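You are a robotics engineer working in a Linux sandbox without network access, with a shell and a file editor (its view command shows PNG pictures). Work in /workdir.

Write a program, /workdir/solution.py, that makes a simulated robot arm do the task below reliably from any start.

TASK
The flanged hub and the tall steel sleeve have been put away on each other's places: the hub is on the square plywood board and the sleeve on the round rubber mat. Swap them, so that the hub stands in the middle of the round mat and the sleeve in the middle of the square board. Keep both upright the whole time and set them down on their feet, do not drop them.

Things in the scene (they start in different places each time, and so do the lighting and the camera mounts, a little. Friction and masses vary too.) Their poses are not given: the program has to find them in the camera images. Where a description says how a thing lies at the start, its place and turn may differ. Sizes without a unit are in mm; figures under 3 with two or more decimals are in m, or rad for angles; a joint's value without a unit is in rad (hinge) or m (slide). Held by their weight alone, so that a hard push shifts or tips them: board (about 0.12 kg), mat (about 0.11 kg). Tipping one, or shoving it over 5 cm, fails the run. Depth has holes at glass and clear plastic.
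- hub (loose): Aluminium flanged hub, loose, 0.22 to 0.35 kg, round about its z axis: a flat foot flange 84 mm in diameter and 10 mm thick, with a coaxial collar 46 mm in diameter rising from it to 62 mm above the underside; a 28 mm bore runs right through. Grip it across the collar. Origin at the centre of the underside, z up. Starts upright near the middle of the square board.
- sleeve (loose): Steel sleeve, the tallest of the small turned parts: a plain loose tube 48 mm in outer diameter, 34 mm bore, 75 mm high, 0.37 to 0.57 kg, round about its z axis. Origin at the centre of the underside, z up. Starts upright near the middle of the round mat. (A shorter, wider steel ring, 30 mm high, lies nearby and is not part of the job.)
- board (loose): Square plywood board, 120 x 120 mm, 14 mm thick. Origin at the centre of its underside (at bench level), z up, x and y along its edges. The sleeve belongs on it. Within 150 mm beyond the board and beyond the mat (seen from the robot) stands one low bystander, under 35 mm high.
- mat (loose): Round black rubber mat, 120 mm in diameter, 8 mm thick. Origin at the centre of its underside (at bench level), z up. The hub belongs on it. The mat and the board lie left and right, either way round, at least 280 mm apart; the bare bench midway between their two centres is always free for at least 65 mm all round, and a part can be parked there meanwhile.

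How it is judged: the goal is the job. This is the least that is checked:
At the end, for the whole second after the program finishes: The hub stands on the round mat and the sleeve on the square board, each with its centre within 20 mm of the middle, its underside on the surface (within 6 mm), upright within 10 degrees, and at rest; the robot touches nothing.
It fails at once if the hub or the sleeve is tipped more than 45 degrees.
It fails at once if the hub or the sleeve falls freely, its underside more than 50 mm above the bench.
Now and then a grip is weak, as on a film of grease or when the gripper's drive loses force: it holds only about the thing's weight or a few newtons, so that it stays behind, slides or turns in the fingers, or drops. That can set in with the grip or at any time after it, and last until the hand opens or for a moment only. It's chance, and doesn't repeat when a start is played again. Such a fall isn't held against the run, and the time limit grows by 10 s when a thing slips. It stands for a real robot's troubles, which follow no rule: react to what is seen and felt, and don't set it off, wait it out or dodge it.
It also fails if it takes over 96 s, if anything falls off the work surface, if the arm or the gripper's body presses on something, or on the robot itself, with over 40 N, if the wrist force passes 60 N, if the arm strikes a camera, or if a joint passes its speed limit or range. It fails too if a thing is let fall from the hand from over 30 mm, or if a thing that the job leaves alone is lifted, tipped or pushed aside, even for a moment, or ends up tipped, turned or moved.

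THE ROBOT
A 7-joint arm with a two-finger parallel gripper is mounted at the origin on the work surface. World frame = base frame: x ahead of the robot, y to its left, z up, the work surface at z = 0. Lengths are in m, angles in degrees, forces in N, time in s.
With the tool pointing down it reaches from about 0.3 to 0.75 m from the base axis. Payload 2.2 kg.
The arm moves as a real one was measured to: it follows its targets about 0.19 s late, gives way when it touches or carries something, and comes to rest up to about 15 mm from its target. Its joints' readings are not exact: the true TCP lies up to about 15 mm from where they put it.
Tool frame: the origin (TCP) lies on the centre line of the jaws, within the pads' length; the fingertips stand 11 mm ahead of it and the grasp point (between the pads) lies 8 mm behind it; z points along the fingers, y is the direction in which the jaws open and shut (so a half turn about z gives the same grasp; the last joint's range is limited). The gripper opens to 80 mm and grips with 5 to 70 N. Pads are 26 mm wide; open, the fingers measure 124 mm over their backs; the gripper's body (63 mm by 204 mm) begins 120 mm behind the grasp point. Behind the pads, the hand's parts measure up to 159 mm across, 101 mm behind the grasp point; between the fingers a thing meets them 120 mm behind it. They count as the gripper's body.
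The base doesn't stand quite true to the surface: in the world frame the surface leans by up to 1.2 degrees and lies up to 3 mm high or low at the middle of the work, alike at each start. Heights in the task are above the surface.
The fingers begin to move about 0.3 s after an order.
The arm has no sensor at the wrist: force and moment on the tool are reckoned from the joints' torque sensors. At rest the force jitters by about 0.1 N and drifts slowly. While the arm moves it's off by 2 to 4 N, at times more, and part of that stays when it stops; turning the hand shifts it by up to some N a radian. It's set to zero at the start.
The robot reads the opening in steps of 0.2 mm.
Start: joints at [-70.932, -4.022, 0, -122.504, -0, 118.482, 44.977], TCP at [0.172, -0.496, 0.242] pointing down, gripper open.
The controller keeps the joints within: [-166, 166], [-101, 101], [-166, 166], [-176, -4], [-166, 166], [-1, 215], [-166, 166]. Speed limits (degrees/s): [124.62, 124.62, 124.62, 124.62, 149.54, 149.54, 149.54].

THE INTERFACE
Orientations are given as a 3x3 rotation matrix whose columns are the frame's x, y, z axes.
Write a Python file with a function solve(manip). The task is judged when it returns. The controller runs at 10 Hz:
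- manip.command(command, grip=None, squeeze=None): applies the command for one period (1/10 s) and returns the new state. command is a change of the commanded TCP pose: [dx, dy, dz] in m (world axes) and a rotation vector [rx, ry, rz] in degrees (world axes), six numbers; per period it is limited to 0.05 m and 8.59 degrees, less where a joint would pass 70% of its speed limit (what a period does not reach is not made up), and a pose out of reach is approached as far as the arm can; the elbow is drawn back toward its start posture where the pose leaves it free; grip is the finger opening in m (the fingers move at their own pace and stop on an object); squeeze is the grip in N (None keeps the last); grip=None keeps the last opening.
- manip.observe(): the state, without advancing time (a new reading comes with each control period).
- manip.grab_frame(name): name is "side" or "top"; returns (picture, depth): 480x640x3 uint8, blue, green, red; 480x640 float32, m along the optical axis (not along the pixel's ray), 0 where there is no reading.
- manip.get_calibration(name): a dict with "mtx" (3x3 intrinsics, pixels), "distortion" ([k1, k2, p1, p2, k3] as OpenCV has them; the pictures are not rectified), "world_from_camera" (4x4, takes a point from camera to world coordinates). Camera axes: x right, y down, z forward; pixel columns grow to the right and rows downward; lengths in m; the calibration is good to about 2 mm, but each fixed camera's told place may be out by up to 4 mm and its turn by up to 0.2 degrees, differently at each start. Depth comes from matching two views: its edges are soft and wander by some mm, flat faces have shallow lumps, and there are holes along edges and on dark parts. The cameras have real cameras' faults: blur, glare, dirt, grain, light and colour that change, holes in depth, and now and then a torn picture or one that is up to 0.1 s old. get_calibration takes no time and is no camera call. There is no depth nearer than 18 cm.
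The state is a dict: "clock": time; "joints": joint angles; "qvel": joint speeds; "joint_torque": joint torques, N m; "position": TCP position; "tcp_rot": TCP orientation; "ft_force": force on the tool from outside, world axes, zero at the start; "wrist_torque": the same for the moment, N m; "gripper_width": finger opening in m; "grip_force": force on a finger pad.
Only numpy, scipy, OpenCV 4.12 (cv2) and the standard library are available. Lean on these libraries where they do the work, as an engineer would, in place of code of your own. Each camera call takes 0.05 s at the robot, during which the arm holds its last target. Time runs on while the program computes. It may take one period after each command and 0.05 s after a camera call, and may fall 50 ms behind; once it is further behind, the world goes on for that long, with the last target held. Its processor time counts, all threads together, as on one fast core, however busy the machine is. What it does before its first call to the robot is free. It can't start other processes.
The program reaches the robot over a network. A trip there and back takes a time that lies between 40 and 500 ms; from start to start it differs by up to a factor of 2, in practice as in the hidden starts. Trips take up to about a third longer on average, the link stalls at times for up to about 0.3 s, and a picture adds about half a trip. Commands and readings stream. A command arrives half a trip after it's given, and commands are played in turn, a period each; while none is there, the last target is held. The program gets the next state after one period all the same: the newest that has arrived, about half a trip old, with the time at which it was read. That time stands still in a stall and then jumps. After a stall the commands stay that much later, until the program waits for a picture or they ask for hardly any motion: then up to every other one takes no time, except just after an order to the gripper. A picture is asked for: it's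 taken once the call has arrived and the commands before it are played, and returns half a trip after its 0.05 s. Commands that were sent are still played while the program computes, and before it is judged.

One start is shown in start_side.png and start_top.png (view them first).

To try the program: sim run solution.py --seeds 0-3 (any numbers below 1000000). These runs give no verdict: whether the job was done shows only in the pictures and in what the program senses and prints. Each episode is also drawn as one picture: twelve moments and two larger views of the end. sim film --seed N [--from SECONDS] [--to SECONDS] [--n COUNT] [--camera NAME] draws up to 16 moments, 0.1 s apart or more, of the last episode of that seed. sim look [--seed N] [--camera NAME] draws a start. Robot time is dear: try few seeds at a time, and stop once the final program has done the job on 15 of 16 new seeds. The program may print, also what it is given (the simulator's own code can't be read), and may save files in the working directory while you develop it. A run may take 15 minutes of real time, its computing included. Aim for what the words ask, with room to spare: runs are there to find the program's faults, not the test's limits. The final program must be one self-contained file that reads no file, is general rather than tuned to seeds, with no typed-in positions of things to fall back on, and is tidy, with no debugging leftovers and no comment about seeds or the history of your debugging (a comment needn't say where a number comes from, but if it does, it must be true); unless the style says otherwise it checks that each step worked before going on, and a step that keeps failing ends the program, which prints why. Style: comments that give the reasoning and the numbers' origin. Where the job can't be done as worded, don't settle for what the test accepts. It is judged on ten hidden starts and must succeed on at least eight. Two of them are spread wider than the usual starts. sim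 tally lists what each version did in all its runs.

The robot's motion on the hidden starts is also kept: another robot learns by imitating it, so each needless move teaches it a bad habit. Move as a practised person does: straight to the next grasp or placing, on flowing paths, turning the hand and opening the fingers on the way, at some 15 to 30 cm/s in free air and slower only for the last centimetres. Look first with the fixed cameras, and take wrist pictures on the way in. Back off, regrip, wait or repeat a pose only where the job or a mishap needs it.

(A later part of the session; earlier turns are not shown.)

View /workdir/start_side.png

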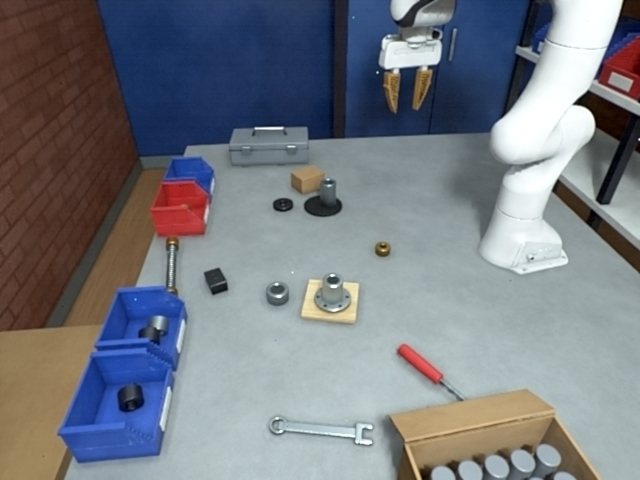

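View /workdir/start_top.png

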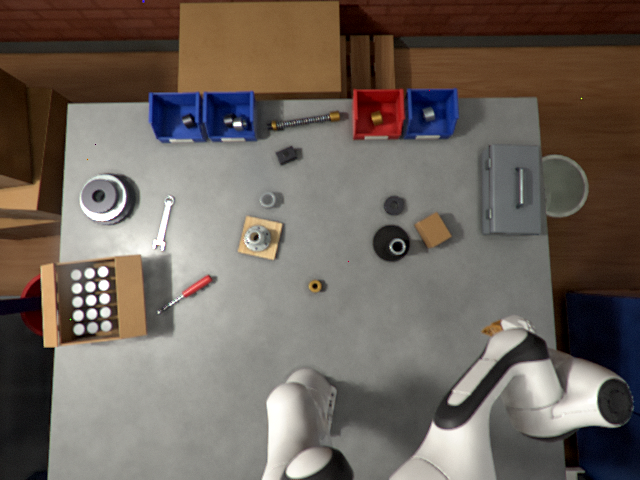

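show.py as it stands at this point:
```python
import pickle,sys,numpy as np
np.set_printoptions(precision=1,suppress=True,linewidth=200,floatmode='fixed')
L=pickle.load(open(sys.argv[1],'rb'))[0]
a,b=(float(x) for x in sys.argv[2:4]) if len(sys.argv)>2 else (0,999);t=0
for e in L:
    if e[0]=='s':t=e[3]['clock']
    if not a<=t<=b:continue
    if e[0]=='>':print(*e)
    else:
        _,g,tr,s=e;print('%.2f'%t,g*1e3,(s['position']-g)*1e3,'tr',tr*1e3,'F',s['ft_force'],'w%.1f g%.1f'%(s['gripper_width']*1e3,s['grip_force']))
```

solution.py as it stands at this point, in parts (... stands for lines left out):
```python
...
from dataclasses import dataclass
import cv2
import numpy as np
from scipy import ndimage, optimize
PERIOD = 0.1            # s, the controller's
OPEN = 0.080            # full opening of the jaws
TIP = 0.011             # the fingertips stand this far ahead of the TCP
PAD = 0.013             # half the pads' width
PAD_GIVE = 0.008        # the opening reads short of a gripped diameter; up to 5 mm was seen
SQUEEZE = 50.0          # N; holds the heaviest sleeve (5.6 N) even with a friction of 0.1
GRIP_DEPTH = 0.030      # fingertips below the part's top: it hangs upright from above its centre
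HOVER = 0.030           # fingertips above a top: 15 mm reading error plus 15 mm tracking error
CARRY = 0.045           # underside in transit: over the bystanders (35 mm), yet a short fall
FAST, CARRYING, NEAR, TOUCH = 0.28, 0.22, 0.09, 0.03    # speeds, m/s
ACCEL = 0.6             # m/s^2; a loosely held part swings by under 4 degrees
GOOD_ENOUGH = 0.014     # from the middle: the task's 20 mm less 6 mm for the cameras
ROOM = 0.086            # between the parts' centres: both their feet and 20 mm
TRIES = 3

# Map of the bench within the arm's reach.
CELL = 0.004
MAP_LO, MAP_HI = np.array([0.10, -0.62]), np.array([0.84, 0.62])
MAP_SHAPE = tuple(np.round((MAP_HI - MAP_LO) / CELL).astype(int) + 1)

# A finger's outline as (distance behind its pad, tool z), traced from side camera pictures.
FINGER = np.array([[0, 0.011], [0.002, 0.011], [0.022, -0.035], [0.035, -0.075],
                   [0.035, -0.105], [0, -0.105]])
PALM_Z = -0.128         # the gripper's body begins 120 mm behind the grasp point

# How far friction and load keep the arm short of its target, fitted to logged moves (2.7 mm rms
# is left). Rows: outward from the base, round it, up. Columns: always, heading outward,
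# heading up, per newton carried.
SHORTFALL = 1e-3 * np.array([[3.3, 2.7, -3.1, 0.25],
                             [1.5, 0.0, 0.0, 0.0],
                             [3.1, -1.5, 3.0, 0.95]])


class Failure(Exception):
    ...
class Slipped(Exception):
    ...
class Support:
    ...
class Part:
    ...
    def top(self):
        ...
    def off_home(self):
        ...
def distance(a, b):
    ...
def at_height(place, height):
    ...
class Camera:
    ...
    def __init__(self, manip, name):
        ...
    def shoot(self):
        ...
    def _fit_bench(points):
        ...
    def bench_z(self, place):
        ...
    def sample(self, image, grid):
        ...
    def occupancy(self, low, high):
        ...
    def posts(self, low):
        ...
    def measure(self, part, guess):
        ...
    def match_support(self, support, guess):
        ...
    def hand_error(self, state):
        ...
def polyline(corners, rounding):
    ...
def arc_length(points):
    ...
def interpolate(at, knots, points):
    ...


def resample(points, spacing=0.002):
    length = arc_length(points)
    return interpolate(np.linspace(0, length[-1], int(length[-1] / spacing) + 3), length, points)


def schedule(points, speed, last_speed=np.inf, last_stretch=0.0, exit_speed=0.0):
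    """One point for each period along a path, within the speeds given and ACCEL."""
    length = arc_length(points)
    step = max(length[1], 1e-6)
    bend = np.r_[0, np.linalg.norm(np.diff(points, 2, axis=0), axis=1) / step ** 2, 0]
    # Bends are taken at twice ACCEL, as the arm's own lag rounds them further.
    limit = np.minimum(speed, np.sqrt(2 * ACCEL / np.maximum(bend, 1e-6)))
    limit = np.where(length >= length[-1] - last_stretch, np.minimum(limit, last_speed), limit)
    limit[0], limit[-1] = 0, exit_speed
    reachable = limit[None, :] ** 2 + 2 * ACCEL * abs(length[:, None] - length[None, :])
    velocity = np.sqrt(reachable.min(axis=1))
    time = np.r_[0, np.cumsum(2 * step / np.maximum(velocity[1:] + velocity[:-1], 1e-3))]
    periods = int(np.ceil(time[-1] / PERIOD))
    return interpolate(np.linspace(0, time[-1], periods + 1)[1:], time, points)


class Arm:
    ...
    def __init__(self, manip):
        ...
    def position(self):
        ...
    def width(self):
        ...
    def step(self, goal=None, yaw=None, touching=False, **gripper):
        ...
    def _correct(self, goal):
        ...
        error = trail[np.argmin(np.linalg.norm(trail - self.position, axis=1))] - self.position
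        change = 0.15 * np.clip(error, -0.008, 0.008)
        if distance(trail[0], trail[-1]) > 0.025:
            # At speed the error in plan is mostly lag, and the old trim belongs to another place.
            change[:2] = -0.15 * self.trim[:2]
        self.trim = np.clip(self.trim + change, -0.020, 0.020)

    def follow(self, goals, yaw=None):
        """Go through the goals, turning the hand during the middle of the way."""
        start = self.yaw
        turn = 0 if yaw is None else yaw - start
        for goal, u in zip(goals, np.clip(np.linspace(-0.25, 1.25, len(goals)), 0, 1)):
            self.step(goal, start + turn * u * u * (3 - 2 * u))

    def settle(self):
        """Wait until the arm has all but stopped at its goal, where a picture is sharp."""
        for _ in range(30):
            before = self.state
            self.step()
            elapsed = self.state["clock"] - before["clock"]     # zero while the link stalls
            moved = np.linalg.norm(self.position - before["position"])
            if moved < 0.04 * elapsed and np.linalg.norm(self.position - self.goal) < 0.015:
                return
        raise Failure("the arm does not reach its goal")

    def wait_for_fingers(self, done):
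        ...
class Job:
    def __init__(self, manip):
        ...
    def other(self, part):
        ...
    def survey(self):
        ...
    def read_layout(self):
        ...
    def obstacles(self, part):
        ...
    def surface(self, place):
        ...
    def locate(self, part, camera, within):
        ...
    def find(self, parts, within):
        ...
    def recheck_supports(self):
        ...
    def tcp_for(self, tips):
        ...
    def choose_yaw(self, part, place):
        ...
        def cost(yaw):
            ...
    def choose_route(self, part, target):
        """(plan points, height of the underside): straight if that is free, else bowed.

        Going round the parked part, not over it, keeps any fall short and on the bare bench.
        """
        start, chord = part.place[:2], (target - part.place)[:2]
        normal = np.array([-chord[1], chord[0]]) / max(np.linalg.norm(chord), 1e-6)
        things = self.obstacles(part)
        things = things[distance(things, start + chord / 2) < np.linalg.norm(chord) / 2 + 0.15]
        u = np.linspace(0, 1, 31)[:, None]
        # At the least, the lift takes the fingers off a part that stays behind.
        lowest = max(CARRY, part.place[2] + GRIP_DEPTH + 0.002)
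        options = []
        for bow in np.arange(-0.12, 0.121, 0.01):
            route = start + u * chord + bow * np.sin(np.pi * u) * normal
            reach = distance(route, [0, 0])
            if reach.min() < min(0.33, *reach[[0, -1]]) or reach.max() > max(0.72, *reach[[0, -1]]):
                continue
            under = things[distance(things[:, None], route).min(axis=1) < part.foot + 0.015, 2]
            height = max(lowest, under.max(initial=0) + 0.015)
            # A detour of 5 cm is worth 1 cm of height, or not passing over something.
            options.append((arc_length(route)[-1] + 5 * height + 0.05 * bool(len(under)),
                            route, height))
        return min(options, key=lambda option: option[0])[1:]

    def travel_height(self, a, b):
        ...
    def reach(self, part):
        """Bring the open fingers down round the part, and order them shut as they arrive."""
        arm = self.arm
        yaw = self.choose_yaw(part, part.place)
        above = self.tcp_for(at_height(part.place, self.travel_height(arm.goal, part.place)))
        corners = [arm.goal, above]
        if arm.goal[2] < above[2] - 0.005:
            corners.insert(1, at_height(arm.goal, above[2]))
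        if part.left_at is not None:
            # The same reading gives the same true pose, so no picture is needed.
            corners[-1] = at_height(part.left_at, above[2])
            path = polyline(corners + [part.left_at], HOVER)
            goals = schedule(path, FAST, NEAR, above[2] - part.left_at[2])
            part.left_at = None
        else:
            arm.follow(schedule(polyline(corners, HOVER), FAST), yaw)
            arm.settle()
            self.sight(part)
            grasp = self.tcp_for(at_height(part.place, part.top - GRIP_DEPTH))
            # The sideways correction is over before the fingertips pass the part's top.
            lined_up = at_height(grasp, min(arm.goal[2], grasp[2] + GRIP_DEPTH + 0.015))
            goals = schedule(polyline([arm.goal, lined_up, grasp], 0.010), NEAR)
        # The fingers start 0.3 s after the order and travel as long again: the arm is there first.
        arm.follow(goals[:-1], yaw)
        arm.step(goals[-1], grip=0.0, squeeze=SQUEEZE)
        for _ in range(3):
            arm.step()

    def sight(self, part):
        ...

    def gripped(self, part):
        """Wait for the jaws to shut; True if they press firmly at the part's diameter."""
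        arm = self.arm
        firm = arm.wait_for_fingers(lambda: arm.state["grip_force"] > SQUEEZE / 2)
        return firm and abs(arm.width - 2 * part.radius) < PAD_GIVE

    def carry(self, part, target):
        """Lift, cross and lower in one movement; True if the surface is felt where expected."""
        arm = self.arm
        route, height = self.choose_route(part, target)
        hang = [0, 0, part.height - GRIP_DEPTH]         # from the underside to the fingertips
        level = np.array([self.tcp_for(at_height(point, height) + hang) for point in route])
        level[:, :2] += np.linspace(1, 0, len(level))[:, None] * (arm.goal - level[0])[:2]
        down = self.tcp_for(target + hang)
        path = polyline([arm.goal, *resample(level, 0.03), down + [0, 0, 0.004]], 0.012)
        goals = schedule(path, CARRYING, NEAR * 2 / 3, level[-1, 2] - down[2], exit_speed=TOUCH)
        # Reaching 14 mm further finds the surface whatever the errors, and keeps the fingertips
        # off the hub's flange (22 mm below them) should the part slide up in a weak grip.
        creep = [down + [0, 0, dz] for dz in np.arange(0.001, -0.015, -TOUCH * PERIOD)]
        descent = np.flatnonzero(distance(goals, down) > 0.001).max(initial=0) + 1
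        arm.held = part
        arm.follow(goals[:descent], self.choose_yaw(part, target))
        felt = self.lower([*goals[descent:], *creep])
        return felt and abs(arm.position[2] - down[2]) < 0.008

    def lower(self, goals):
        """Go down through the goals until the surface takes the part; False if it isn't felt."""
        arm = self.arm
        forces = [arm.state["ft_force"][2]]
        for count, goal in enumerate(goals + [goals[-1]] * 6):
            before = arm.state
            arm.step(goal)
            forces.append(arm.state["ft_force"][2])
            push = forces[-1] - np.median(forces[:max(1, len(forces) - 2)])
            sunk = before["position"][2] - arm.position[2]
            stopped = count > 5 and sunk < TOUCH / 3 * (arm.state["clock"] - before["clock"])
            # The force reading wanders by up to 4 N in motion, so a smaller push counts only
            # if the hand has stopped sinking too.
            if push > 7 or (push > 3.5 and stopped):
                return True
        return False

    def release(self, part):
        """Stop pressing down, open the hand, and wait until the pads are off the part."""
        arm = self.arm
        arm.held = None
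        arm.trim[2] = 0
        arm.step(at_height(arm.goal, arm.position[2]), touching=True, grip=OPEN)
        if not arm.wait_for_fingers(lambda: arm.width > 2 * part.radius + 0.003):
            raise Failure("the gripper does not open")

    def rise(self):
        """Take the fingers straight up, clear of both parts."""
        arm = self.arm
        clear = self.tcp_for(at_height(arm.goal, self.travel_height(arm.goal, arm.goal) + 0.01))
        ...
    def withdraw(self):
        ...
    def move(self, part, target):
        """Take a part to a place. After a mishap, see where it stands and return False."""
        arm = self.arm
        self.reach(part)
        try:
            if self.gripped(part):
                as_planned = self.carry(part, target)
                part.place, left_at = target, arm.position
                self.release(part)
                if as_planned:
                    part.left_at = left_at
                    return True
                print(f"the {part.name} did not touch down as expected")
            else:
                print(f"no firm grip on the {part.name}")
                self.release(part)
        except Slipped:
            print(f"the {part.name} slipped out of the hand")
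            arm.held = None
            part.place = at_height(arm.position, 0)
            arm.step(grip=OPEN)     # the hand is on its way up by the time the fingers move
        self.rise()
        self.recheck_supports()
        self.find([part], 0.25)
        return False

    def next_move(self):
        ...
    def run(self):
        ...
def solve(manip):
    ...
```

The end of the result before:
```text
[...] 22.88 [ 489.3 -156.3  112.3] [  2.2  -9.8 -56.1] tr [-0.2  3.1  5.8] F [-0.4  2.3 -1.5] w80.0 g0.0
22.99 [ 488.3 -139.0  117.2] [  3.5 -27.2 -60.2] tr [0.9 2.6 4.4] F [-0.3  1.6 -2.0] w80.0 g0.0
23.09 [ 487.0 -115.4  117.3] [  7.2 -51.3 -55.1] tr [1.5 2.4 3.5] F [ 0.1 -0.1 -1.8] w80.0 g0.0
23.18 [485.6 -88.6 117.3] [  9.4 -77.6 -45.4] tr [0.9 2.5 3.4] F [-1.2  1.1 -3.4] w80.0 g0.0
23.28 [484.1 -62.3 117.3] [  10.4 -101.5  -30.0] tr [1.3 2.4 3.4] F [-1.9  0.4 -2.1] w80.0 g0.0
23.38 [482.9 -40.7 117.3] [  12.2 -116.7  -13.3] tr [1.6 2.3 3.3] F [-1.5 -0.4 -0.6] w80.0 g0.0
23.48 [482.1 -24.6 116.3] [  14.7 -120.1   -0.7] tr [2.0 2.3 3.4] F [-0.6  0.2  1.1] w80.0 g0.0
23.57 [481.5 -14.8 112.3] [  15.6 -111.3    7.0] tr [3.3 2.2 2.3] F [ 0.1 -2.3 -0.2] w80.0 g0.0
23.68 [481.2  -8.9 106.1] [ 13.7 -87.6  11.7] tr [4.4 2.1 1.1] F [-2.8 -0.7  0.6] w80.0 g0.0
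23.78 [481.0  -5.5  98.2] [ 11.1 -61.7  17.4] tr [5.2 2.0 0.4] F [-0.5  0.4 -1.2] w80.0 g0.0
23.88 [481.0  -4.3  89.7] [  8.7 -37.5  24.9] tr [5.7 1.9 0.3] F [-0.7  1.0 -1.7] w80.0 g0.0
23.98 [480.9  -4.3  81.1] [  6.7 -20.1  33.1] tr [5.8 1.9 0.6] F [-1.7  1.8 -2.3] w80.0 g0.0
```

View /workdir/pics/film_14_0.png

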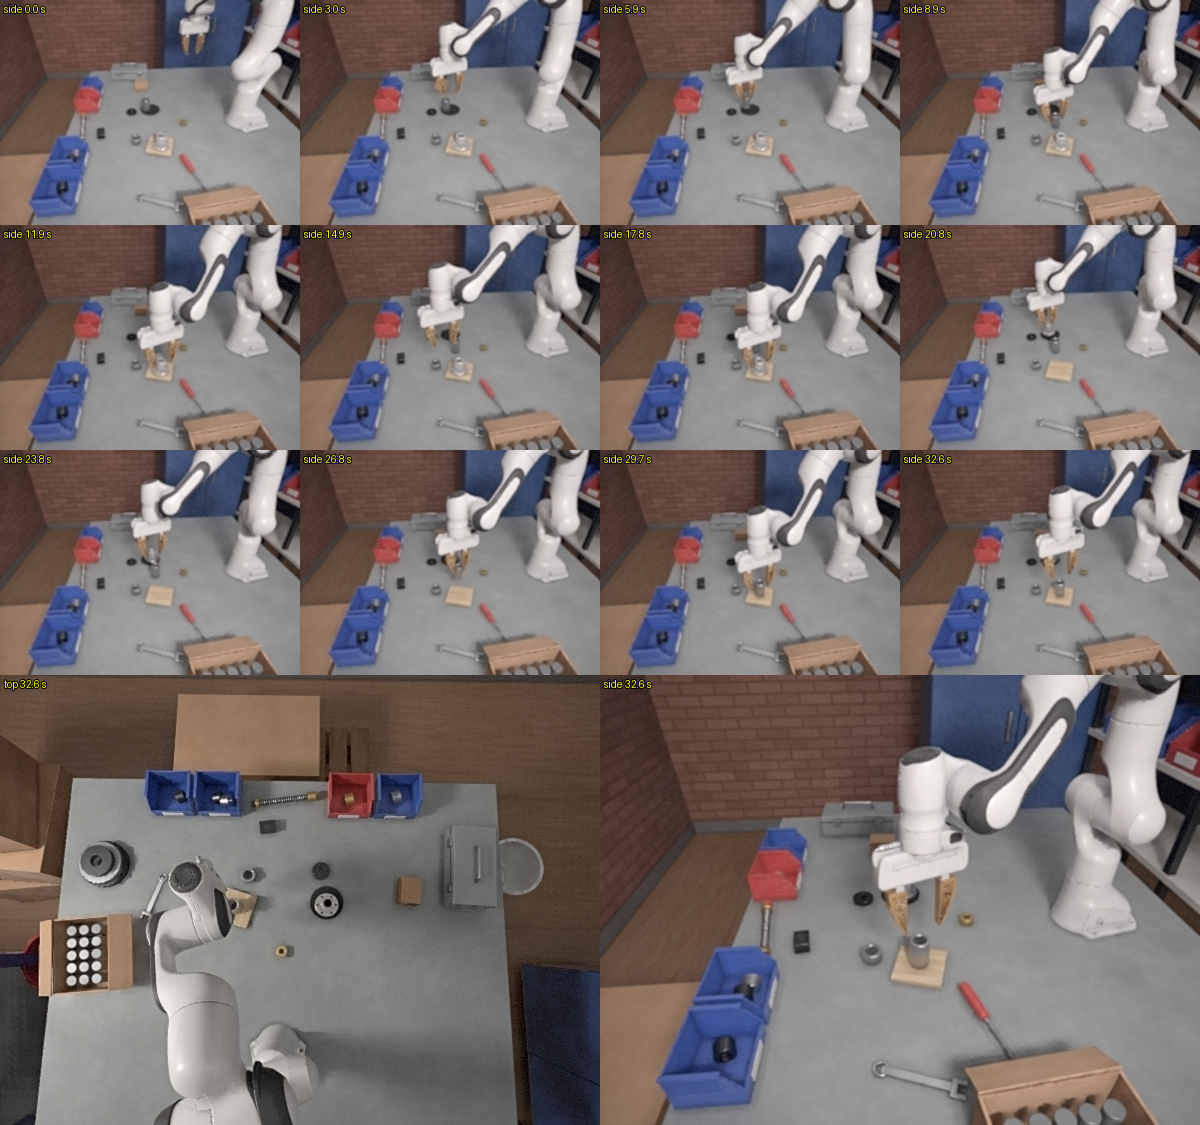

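```bash
cd /workdir; python3 - <<'E'
s=open('solution.py').read()
def cut(a,b,new):
    global s
    i=s.index(a);j=s.index(b,i);s=s[:i]+new+s[j:]
def rep(a,b):
    global s
    assert s.count(a)==1,a
    s=s.replace(a,b)
rep("CARRY = 0.045           # underside in transit: over the bystanders (35 mm), yet a short fall","CARRY = 0.042           # underside in transit: a part that slides out has little left to fall")
rep("fitted to logged moves (2.7 mm rms\n# is left). Rows","fitted to logged moves (some 3 mm rms\n# is left). Rows")
rep("under.max(initial=0) + 0.015)","under.max(initial=0) + 0.020)")
rep("GRIP_DEPTH + 0.002)","GRIP_DEPTH + 0.003)")
cut("def schedule(","    limit[0], limit[-1]",'''def schedule(points, speed, slow_start=0.0, slow_end=0.0, exit_speed=0.0):
    """One point for each period along a path, within `speed`, NEAR at its ends, and ACCEL."""
    length = arc_length(points)
    step = max(length[1], 1e-6)
    bend = np.r_[0, np.linalg.norm(np.diff(points, 2, axis=0), axis=1) / step ** 2, 0]
    # Bends are taken at twice ACCEL, as the arm's own lag rounds them further.
    limit = np.minimum(speed, np.sqrt(2 * ACCEL / np.maximum(bend, 1e-6)))
    ends = (length < slow_start) | (length > length[-1] - slow_end)
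    limit[ends] = np.minimum(limit[ends], NEAR)
''')
rep("FAST, CARRYING, NEAR, TOUCH = 0.28, 0.22, 0.09, 0.03 ","FAST, CARRYING, NEAR, TOUCH = 0.28, 0.22, 0.08, 0.03 ")
rep("schedule(path, FAST, NEAR, above[2] - part.left_at[2])","schedule(path, FAST, slow_end=above[2] - part.left_at[2])")
cut("    def follow(self","    def settle",'''    def follow(self, goals, yaw=None, until=None):
        """Go through the goals, turning the hand on the way; False if `until()` cuts it short."""
        start = self.yaw
        turn = 0 if yaw is None else yaw - start
        for goal, u in zip(goals, np.clip(np.linspace(-0.25, 1.25, len(goals)), 0, 1)):
            self.step(goal, start + turn * u * u * (3 - 2 * u))
            if until and until():
                return False
        return True

''')
cut("    def carry(self","        for count, goal",'''    def carry(self, part, target):
        """Lift, cross and lower in one movement; True if the surface is felt where expected.

        If the grip fades on the way, the part is set down at the first free, level spot.
        """
        arm = self.arm
        route, height = self.choose_route(part, target)
        hang = [0, 0, part.height - GRIP_DEPTH]         # from the underside to the fingertips
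        level = np.array([self.tcp_for(at_height(point, height) + hang) for point in route])
        level[:, :2] += np.linspace(1, 0, len(level))[:, None] * (arm.goal - level[0])[:2]
        down = self.tcp_for(target + hang)
        path = polyline([arm.goal, *resample(level, 0.03), down + [0, 0, 0.004]], 0.012)
        goals = schedule(path, CARRYING, level[0, 2] - arm.goal[2], level[-1, 2] - down[2], TOUCH)
        descent = np.flatnonzero(distance(goals, down) > 0.001).max(initial=0) + 1
        to_place, things = part.place - arm.goal, self.obstacles(part)
        pressed = [SQUEEZE]

        def must_set_down():
            # Two readings, because a sound grip's force also dips for single periods.
            pressed.append(arm.state["grip_force"])
            spot = arm.goal + to_place
            return (max(pressed[-2:]) < SQUEEZE / 3 and self.surface(spot) is not None
                    and distance(things, spot).min() > part.foot + 0.005)

        arm.held = part
        if arm.follow(goals[:descent], self.choose_yaw(part, target), must_set_down):
            part.place = target
            return self.lower(goals[descent:], down) and abs(arm.position[2] - down[2]) < 0.008
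        print(f"the grip on the {part.name} is fading")
        spot = arm.goal + to_place
        part.place = at_height(spot, self.surface(spot))
        down = at_height(arm.goal, self.tcp_for(part.place + hang)[2])
        self.lower(schedule(polyline([arm.goal, down], 0), NEAR, exit_speed=TOUCH), down)
        return False

    def lower(self, goals, down):
        """Follow the goals and creep on past `down` until the surface is felt; False if not."""
        arm = self.arm
        # Reaching 14 mm further finds the surface whatever the errors, and keeps the fingertips
        # off the hub's flange (22 mm below them) should the part slide up in a weak grip.
        creep = np.arange(goals[-1][2], down[2] - 0.0145, -TOUCH * PERIOD)[1:]
        goals = [*goals, *(at_height(down, z) for z in creep)]
        forces = [arm.state["ft_force"][2]]
''')
rep("part.place, left_at = target, arm.position","left_at = arm.position")
rep('''                print(f"the {part.name} did not touch down as expected")''','''                print(f"the {part.name} was not set down as planned")''')
open('solution.py','w').write(s)
E
cat > inj.py <<'E'

_cnt={'n':0}
_st2=Arm.step
_when=None
def _step2(self,*a,**k):
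    global _when
    if _when is None:_when=[2,14,8][int(abs(self.state['joint_torque'][0])*1e6)%2];print('inject at',_when)
    if self.held is not None and self.held.name=='sleeve':
        _cnt['n']+=1
        if _cnt['n']==_when:k['squeeze']=5
    _st2(self,*a,**k)
Arm.step=_step2
E
cat solution.py tail.py inj.py > dbg2.py; sim run dbg2.py --seeds 2-3;  cat solution.py tail.py > dbg.py; sim run dbg.py --seeds 4-7
```

```text
seed 2: ran (26.24 s, 0.17 s of it while the program computed)
  peaks (forces smoothed over 0.04 s; joint_speed as a share of its limit): {'wrist_N': 12.8, 'joint_speed': 0.27}
  printed:
    inject at 14
    done: the hub is 8 mm from the middle of the mat, the sleeve is 5 mm from the middle of the board
    logs/3_9918.pkl
seed 3: ran (33.26 s, 0.16 s of it while the program computed)
  peaks (forces smoothed over 0.04 s; joint_speed as a share of its limit): {'wrist_N': 11.19, 'joint_speed': 0.3}
  printed:
    inject at 2
    the grip on the sleeve is fading
    the sleeve was not set down as planned
    done: the hub is 8 mm from the middle of the mat, the sleeve is 8 mm from the middle of the board
    logs/4_9919.pkl
seed 2 drawn, picture: /workdir/pics/film_16_2.png
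seed 3 drawn, picture: /workdir/pics/film_16_3.png
2 run
seed 4: ran (28.98 s, 0.19 s of it while the program computed)
  peaks (forces smoothed over 0.04 s; joint_speed as a share of its limit): {'wrist_N': 11.42, 'joint_speed': 0.34}
  printed:
    the sleeve was not set down as planned
    done: the hub is 10 mm from the middle of the mat, the sleeve is 6 mm from the middle of the board
    logs/7_11842.pkl
seed 5: ran (28.27 s, 0.17 s of it while the program computed)
  peaks (forces smoothed over 0.04 s; joint_speed as a share of its limit): {'wrist_N': 6.57, 'joint_speed': 0.32}
  printed:
    done: the hub is 6 mm from the middle of the mat, the sleeve is 7 mm from the middle of the board
    logs/8_11845.pkl
seed 6: ran (27.31 s, 0.17 s of it while the program computed)
  peaks (forces smoothed over 0.04 s; joint_speed as a share of its limit): {'wrist_N': 13.36, 'joint_speed': 0.23}
  printed:
    the sleeve was not set down as planned
    done: the hub is 7 mm from the middle of the mat, the sleeve is 3 mm from the middle of the board
    logs/6_11844.pkl
seed 7: ran (27.87 s, 0.17 s of it while the program computed)
  peaks (forces smoothed over 0.04 s; joint_speed as a share of its limit): {'wrist_N': 8.75, 'joint_speed': 0.23}
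  printed:
    done: the hub is 9 mm from the middle of the mat, the sleeve is 6 mm from the middle of the board
    logs/5_11848.pkl
seed 4 drawn, picture: /workdir/pics/film_20_4.png
seed 5 drawn, picture: /workdir/pics/film_20_5.png
seed 6 drawn, picture: /workdir/pics/film_20_6.png
seed 7 drawn, picture: /workdir/pics/film_20_7.png
4 run
```

```bash
cd /workdir; cat > low.py <<'E'
import pickle,sys,numpy as np
np.set_printoptions(precision=1,suppress=True,linewidth=200,floatmode='fixed')
for f in sys.argv[1:]:
    L=pickle.load(open(f,'rb'))[0];print(f);last=None
    for e in L:
        if e[0]=='s':last=e
        elif e[1] in('carry','release'):print('  ',e[1:],'%.1f'%last[3]['clock'],'goal',last[1]*1e3,'err',(last[3]['position']-last[1])*1e3,'F',last[3]['ft_force'])
        elif e[1]=='err' or e[1].startswith('loc '):print('     ',*e[1:])
E
python3 low.py logs/[5678]_*; for f in logs/7_* logs/6_*; do python3 show.py $f | grep -A32 '> lower' | cut -c1-120 | awk '/> lower/{b=""} {b=b"\n"$0} /> rise/{print b; exit}'; done; python3 show.py logs/3_* | grep -B3 -A22 'g5.0'|head -40
```

```text
logs/5_11848.pkl
      err [2.2 7.3 0.1]
      loc True side [ 477.5 -130.3   14.0]
   ('carry', 'hub') 5.6 goal [ 475.3 -137.5   56.0] err [ 4.2 -1.2 -3.3] F [-1.8  0.4  4.6]
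   ('release', 'hub') 8.6 goal [494.6  66.0  31.7] err [ 0.4  0.1 11.2] F [-1.4 -2.3  3.4]
      err [-5.1  5.5 -2.9]
      loc True side [542.6 266.3   8.0]
   ('carry', 'sleeve') 13.4 goal [547.6 260.8  73.2] err [ 1.5 -0.6 -0.8] F [1.0 1.3 5.1]
   ('release', 'sleeve') 17.1 goal [ 474.3 -134.3   55.1] err [ 0.2 -1.2 15.4] F [-1.5 -0.9  0.8]
   ('carry', 'hub') 21.0 goal [495.0  66.1  42.9] err [ 1.6  0.5 -2.0] F [-1.4  0.0  6.6]
   ('release', 'hub') 24.0 goal [522.3 268.1  46.2] err [-5.5 -1.9 10.1] F [-4.1 -1.1  2.1]
      loc True side [513.6 265.4   8.0]
      loc False side [ 476.5 -127.0   14.0]
      loc True top [ 470.9 -124.6   14.0]
logs/6_11844.pkl
      err [ 2.1 12.4  4.7]
      loc True side [ 506.8 -239.9    8.0]
   ('carry', 'sleeve') 5.2 goal [ 504.8 -252.3   59.8] err [ 3.6 -0.9 -3.2] F [-3.1 -0.4  1.7]
   ('release', 'sleeve') 8.0 goal [484.5 -65.0  40.7] err [ 0.9  0.3 10.8] F [-1.5  0.6  2.6]
      err [-4.3  7.4 -0.0]
      loc True side [450.7 119.6  14.0]
   ('carry', 'hub') 12.1 goal [454.9 112.2  63.0] err [-1.4  1.5  1.4] F [-2.0 -0.8  3.0]
   ('release', 'hub') 15.7 goal [ 513.1 -248.0   32.9] err [-0.2 -2.2 20.4] F [-2.7  1.1  6.6]
   ('carry', 'sleeve') 19.5 goal [485.4 -64.7  51.5] err [ 0.6  1.1 -0.2] F [-1.4  0.4  1.6]
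   ('release', 'sleeve') 22.7 goal [462.3 123.1  62.2] err [-0.8  0.2  6.6] F [-3.3  1.4 -2.7]
      loc True side [455.7 128.8  14.0]
      loc False side [ 515.2 -235.7    8.0]
      loc True side [456.2 128.5  14.0]
      loc True top [ 510.5 -239.2    8.0]
logs/7_11842.pkl
      err [ 4.1  6.4 -2.9]
      loc True side [ 610.9 -350.0    8.0]
   ('carry', 'sleeve') 5.1 goal [ 606.7 -356.4   61.3] err [ 2.3  1.9 -0.4] F [1.9 1.5 0.9]
   ('release', 'sleeve') 8.5 goal [ 626.6 -122.2   43.5] err [ 0.1 -1.8 12.7] F [ 2.6  3.7 -0.2]
      loc True side [ 624.5 -119.1    0.0]
      err [-2.5  2.6  0.0]
      loc True side [636.8  83.2  14.0]
   ('carry', 'hub') 14.7 goal [639.3  80.6  59.1] err [ 3.0 -0.4 -1.0] F [1.9 2.1 1.4]
   ('release', 'hub') 18.4 goal [ 603.7 -329.8   34.7] err [-3.0  0.9 10.7] F [-0.4 -0.5  5.5]
      err [ 2.0  3.2 -1.5]
      loc True side [ 624.8 -118.9    0.0]
   ('carry', 'sleeve') 22.9 goal [ 622.8 -122.2   56.0] err [-0.8 -0.3  1.1] F [1.8 2.2 1.9]
   ('release', 'sleeve') 25.5 goal [656.0  89.2  61.4] err [-4.5  2.0 13.9] F [-0.2  0.3  1.6]
      loc False side [ 607.8 -323.4    8.0]
      loc True side [648.7  88.5  14.0]
      loc True top [ 598.3 -320.1    8.0]
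logs/8_11845.pkl
      err [-0.7  6.6  1.6]
      loc True side [450.4 -99.0  14.0]
   ('carry', 'hub') 5.6 goal [ 451.1 -105.6   55.0] err [ 4.2 -0.3 -1.9] F [ 1.0 -0.3  4.5]
   ('release', 'hub') 8.4 goal [501.6 113.2  31.5] err [-2.1 -0.7 12.7] F [ 0.1 -0.9  1.7]
      err [-7.6  3.6 -2.9]
      loc True side [564.3 360.1   8.0]
   ('carry', 'sleeve') 13.1 goal [571.9 356.4  75.9] err [ 1.9 -1.3 -1.0] F [-0.2 -1.8 -2.3]
   ('release', 'sleeve') 17.2 goal [ 452.3 -111.6   53.9] err [ 0.2  0.3 16.9] F [-0.9 -0.6  1.8]
   ('carry', 'hub') 21.4 goal [499.5 112.5  44.2] err [ 2.0  0.3 -1.8] F [ 1.2 -1.9  1.6]
   ('release', 'hub') 24.4 goal [557.9 341.0  48.6] err [-4.2 -2.3  7.8] F [-2.6 -3.1  1.8]
      loc True side [547.5 339.5   8.0]
      loc False side [ 451.6 -105.1   14.0]
      loc True top [448.0 -99.3  14.0]

> lower 
6.93 [ 626.5 -122.6   91.3] [ -2.0 -65.8   3.0] tr [ 5.6  0.3 11.4] F [ 3.2 -0.1 -3.3] w44.9 g49.8
7.03 [ 626.6 -122.2   83.3] [ -0.5 -44.8  12.2] tr [ 6.6  0.1 11.2] F [ 1.5  0.5 -3.9] w44.9 g49.8
7.13 [ 626.6 -122.2   75.4] [  0.8 -25.5  21.6] tr [ 7.0  0.1 11.5] F [ 3.0  1.1 -3.7] w44.9 g49.8
7.23 [ 626.6 -122.2   67.4] [  1.8 -10.9  30.5] tr [ 7.1  0.1 11.7] F [ 3.3  2.2 -3.1] w44.9 g49.8
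7.33 [ 626.6 -122.2   61.5] [ 2.6 -2.3 35.1] tr [ 7.2  0.1 11.9] F [ 4.7  2.2 -3.3] w44.9 g49.8
7.44 [ 626.6 -122.2   58.5] [ 1.9  1.3 34.2] tr [ 6.8 -0.1 11.7] F [ 3.2  2.0 -3.4] w44.9 g49.8
7.54 [ 626.6 -122.2   55.5] [ 0.6  1.5 31.5] tr [ 6.5 -0.3 11.5] F [ 2.6  1.5 -4.2] w44.9 g49.8
7.63 [ 626.6 -122.2   52.5] [-0.1  1.2 27.8] tr [ 6.4 -0.6 11.5] F [ 2.2  1.1 -5.2] w44.9 g49.8
7.74 [ 626.6 -122.2   49.5] [-0.6  0.7 22.3] tr [ 6.4 -0.8 11.5] F [ 2.4  1.4 -5.8] w44.9 g49.8
7.83 [ 626.6 -122.2   46.5] [-0.9  0.2 19.3] tr [ 6.5 -0.9 11.5] F [ 3.8  1.7 -6.1] w44.9 g49.8
7.93 [ 626.6 -122.2   43.5] [-1.0 -0.4 17.8] tr [ 6.6 -0.9 11.5] F [ 3.5  2.8 -5.3] w44.9 g49.8
8.03 [ 626.6 -122.2   43.5] [-1.1 -1.0 14.9] tr [ 6.8 -0.9 11.5] F [ 3.6  3.0 -5.4] w44.9 g49.8
8.14 [ 626.6 -122.2   43.5] [-1.0 -1.5 12.7] tr [ 6.9 -0.7 11.5] F [0.6 3.6 2.8] w44.9 g49.9
8.23 [ 626.6 -122.2   43.5] [-0.4 -1.7 12.8] tr [ 7.1 -0.5 11.4] F [ 3.2  3.3 -2.1] w44.9 g49.8
8.34 [ 626.6 -122.2   43.5] [-0.1 -1.8 12.7] tr [ 7.1 -0.2 10.8] F [ 2.5  3.4 -0.9] w44.9 g49.8
8.43 [ 626.6 -122.2   43.5] [ 0.0 -1.8 12.7] tr [7.2 0.0 9.8] F [ 2.8  3.7 -0.9] w44.9 g49.8
8.54 [ 626.6 -122.2   43.5] [ 0.1 -1.8 12.7] tr [7.2 0.3 8.6] F [ 2.6  3.7 -0.2] w44.9 g49.8
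> release sleeve
8.63 [ 626.6 -122.2   56.3] [ 0.2 -1.8 -0.0] tr [6.0 0.5 0.1] F [2.3 3.3 0.5] w44.9 g49.8
8.73 [ 626.6 -122.2   56.3] [ 0.2 -1.8 -0.0] tr [6.0 0.5 0.1] F [2.2 3.2 1.1] w44.9 g49.8
8.84 [ 626.6 -122.2   56.3] [ 0.3 -1.8 -0.1] tr [6.0 0.5 0.1] F [1.9 2.9 1.6] w44.9 g49.8
8.93 [ 626.6 -122.2   56.3] [ 0.4 -1.8 -0.1] tr [6.0 0.5 0.1] F [1.9 2.8 2.0] w44.9 g49.8
9.03 [ 626.6 -122.2   56.3] [ 0.4 -1.8 -0.1] tr [6.0 0.5 0.1] F [2.0 2.8 2.0] w44.9 g49.8
9.12 [ 626.6 -122.2   56.3] [ 0.4 -1.7 -0.1] tr [6.0 0.5 0.1] F [2.1 2.7 2.2] w44.9 g49.8
9.24 [ 626.6 -122.2   56.3] [ 0.4 -1.9 -0.2] tr [6.0 0.5 0.1] F [ 3.6  2.6 -1.2] w52.1 g0.0
> rise 

> lower 
21.32 [462.3 123.0  94.0] [ 11.8 -48.7   5.9] tr [5.3 2.7 9.1] F [ 0.4 -0.5 -3.6] w44.9 g49.8
21.42 [462.3 123.1  86.1] [  8.8 -30.7  14.4] tr [5.9 2.9 9.2] F [-1.4 -0.1 -1.9] w44.9 g49.8
21.52 [462.3 123.1  80.2] [  5.6 -15.1  20.5] tr [6.1 2.9 9.6] F [-1.9  1.0 -2.4] w44.9 g49.8
21.62 [462.3 123.1  77.2] [ 3.0 -4.3 23.5] tr [ 6.2  3.0 10.1] F [-0.7  1.6 -3.0] w44.9 g49.8
21.73 [462.3 123.1  74.2] [ 1.2  0.1 25.3] tr [ 5.9  3.0 10.2] F [-0.8  0.6 -1.8] w44.9 g49.8
21.82 [462.3 123.1  71.2] [-1.0  1.0 24.3] tr [ 5.7  2.7 10.1] F [-0.3  0.4 -2.9] w44.9 g49.8
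21.93 [462.3 123.1  68.2] [-2.3  1.0 21.7] tr [ 5.9  2.5 10.0] F [-1.2  0.9 -3.4] w44.9 g49.8
22.02 [462.3 123.1  65.2] [-2.5  0.9 19.4] tr [ 6.2  2.3 10.0] F [-0.8  0.7 -4.0] w44.9 g49.8
22.12 [462.3 123.1  62.2] [-2.4  0.7 18.4] tr [ 6.6  2.2 10.0] F [-2.0  1.3 -3.3] w44.9 g49.8
22.22 [462.3 123.1  62.2] [-2.2  0.7 15.5] tr [7.0 2.1 9.9] F [-1.7  1.5 -2.9] w44.9 g49.8
22.32 [462.3 123.1  62.2] [-1.9  0.7 12.9] tr [7.3 2.0 9.8] F [-2.1  1.5 -3.2] w44.9 g49.8
22.43 [462.3 123.1  62.2] [-1.7  0.6 10.0] tr [7.6 1.9 9.7] F [-2.2  0.8 -3.2] w44.9 g49.8
22.52 [462.3 123.1  62.2] [-1.4  0.5  7.4] tr [7.9 1.8 9.6] F [-2.6  1.1 -3.9] w44.9 g49.8
22.62 [462.3 123.1  62.2] [-0.9  0.3  6.6] tr [8.1 1.7 9.4] F [-3.4  1.0 -1.9] w44.9 g49.8
22.73 [462.3 123.1  62.2] [-0.8  0.2  6.6] tr [8.2 1.7 8.8] F [-3.3  1.4 -2.7] w44.9 g49.8
> release sleeve
22.82 [462.3 123.1  68.9] [-0.7  0.2 -0.0] tr [7.1 1.4 0.1] F [-3.4  1.4 -2.3] w44.9 g49.8
22.92 [462.3 123.1  68.9] [-0.6  0.2 -0.0] tr [7.1 1.4 0.1] F [-3.3  1.6 -2.1] w44.9 g49.8
23.02 [462.3 123.1  68.9] [-0.5  0.1  0.0] tr [7.1 1.4 0.1] F [-3.3  1.3 -2.6] w44.9 g49.8
23.12 [462.3 123.1  68.9] [-0.3  0.1 -0.0] tr [7.1 1.4 0.1] F [-3.3  1.3 -2.1] w44.9 g49.8
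23.23 [462.3 123.1  68.9] [-0.1 -0.0 -0.0] tr [7.1 1.4 0.1] F [-3.4  1.1 -1.2] w44.9 g49.8
23.32 [462.3 123.1  68.9] [-0.0 -0.1 -0.1] tr [7.1 1.4 0.1] F [-3.4  0.5 -2.0] w46.2 g8.5
23.42 [462.3 123.1  68.9] [ 0.4 -0.4 -0.1] tr [7.1 1.4 0.1] F [-3.0  0.7 -0.2] w54.2 g0.0
> rise 
6.88 [518.1  79.6 103.0] [  7.2 -60.8  -8.7] tr [ 1.3  2.0 10.0] F [ 1.7 -0.0 -4.5] w44.7 g49.7
6.97 [517.3  87.2 100.7] [  6.7 -49.2  -5.8] tr [ 2.5  2.2 10.4] F [ 0.1 -0.2 -4.6] w44.7 g49.7
> lower 
7.08 [517.0  90.4  94.0] [  5.3 -29.0   2.4] tr [ 4.3  2.5 10.0] F [-1.2 -0.9 -5.3] w46.4 g5.0
7.17 [517.0  90.6  86.3] [  3.9 -15.2  11.0] tr [ 5.2  2.7 10.3] F [-0.9  0.8 -3.8] w46.4 g5.0
7.28 [517.0  90.6  78.6] [ 2.3 -4.8 18.8] tr [ 5.6  2.7 11.1] F [-2.3  0.2 -3.7] w46.4 g5.0
7.38 [517.0  90.6  70.8] [ 0.9 -0.2 25.7] tr [ 5.8  2.7 11.2] F [-1.1  0.9 -4.0] w46.4 g5.0
7.48 [517.0  90.6  65.2] [-1.0  0.9 28.1] tr [ 5.7  2.6 11.2] F [-1.7  0.9 -4.4] w46.4 g5.0
7.58 [517.0  90.6  62.2] [-2.5  0.3 25.4] tr [ 5.9  2.4 11.1] F [-1.5 -0.1 -3.9] w46.4 g5.0
7.69 [517.0  90.6  59.2] [-2.7 -0.5 20.4] tr [ 6.2  2.4 11.1] F [-1.2 -1.1 -5.4] w46.4 g5.0
7.79 [517.0  90.6  56.2] [-2.9 -0.8 16.1] tr [ 6.7  2.4 11.1] F [-0.8 -0.1 -6.3] w46.4 g5.0
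7.88 [517.0  90.6  53.2] [-2.9 -0.8 14.4] tr [ 7.1  2.6 11.1] F [-0.7 -0.8 -6.0] w46.4 g5.0
7.98 [517.0  90.6  50.2] [-2.7 -0.7 13.3] tr [ 7.5  2.7 11.1] F [-0.2 -1.4 -5.3] w46.4 g5.0
8.09 [517.0  90.6  47.2] [-2.4 -0.5 13.6] tr [ 7.9  2.8 11.1] F [-0.2 -0.6 -4.3] w46.4 g5.0
8.18 [517.0  90.6  47.2] [-2.0 -0.5 11.9] tr [ 8.3  2.9 11.2] F [-1.9 -1.5  2.5] w46.4 g5.0
> release sleeve
8.28 [517.0  90.6  59.1] [-0.8 -0.5  0.2] tr [7.2 2.7 0.1] F [-1.2 -1.0 -1.0] w46.4 g5.0
8.38 [517.0  90.6  59.1] [-0.2 -0.5  0.1] tr [7.2 2.7 0.1] F [-1.5 -1.0  0.0] w46.4 g5.0
8.49 [517.0  90.6  59.1] [ 0.1 -0.5  0.1] tr [7.2 2.7 0.1] F [-0.9 -1.1  0.2] w46.4 g5.0
8.58 [517.0  90.6  59.1] [ 0.1 -0.5  0.0] tr [7.2 2.7 0.1] F [-1.3 -1.0  0.8] w46.4 g5.0
8.68 [517.0  90.6  59.1] [ 0.2 -0.6 -0.0] tr [7.2 2.7 0.1] F [-0.6 -1.2 -0.8] w48.1 g0.3
8.78 [517.0  90.6  59.1] [ 0.7 -0.8  0.0] tr [7.2 2.7 0.1] F [ 0.0 -1.4 -0.7] w55.7 g0.0
> reach hub
8.88 [517.0  90.6  62.0] [ 1.1 -1.2 -2.9] tr [5.3 2.5 1.8] F [ 0.3 -1.5 -0.4] w66.3 g0.0
8.98 [517.0  90.6  70.3] [  1.3  -1.5 -11.2] tr [1.5 2.0 5.4] F [ 0.5 -1.3 -0.5] w76.2 g0.0
9.08 [517.0  90.6  84.3] [  1.3  -1.6 -25.3] tr [0.6 2.1 6.1] F [ 0.4 -1.2 -0.6] w79.5 g0.0
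9.19 [516.9  91.3 103.5] [  1.6  -2.3 -44.0] tr [0.4 2.4 6.1] F [ 0.1 -1.6 -1.2] w80.0 g0.0
9.28 [515.6  98.7 118.3] [  4.5  -9.5 -55.7] tr [0.5 2.7 5.8] F [ 0.8 -1.6 -2.1] w80.0 g0.0
9.39 [512.9 114.4 124.8] [  8.8 -25.0 -51.1] tr [1.6 3.2 4.2] F [ 0.0 -1.4 -1.8] w80.0 g0.0
9.47 [508.9 137.1 125.1] [ 12.4 -47.4 -38.6] tr [2.1 3.8 3.1] F [-0.2 -2.2 -0.7] w80.0 g0.0
9.58 [504.3 163.6 125.1] [ 16.6 -69.7 -19.0] tr [1.5 4.2 2.9] F [-0.7 -2.3  0.6] w80.0 g0.0
9.62 [499.6 190.2 125.1] [ 21.1 -93.8 -13.6] tr [0.8 4.2 2.9] F [-0.7 -2.0  1.6] w80.0 g0.0
9.78 [495.3 215.0 125.1] [ 21.3 -92.0   1.0] tr [1.1 4.2 2.8] F [-0.1 -1.8  1.4] w80.0 g0.0
9.88 [492.0 234.3 125.1] [ 18.6 -86.7   1.5] tr [1.4 4.1 2.6] F [-0.1 -0.1 -2.1] w80.0 g0.0
9.98 [489.6 248.1 125.1] [ 14.6 -79.3   1.3] tr [1.6 4.1 2.4] F [ 0.5 -2.6 -1.4] w80.0 g0.0
10.09 [488.1 256.3 125.1] [  9.8 -64.3   1.4] tr [1.8 4.0 2.1] F [ 1.1 -1.6 -1.8] w80.0 g0.0
10.18 [487.6 259.2 125.1] [  5.9 -46.4   1.8] tr [2.0 3.9 1.9] F [-0.2 -1.9 -1.2] w80.0 g0.0
10.28 [487.6 259.2 125.1] [  2.2 -27.6   1.9] tr [2.1 3.8 1.6] F [ 0.2 -0.7 -1.7] w80.0 g0.0
10.39 [487.6 259.2 125.1] [ -1.0 -10.0   1.5] tr [2.2 3.7 1.4] F [-0.4 -0.4 -0.3] w80.0 g0.0
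10.49 [487.6 259.2 125.1] [-2.0 -1.7  0.7] tr [2.3 3.7 1.1] F [-0.7 -1.5 -1.5] w80.0 g0.0
```

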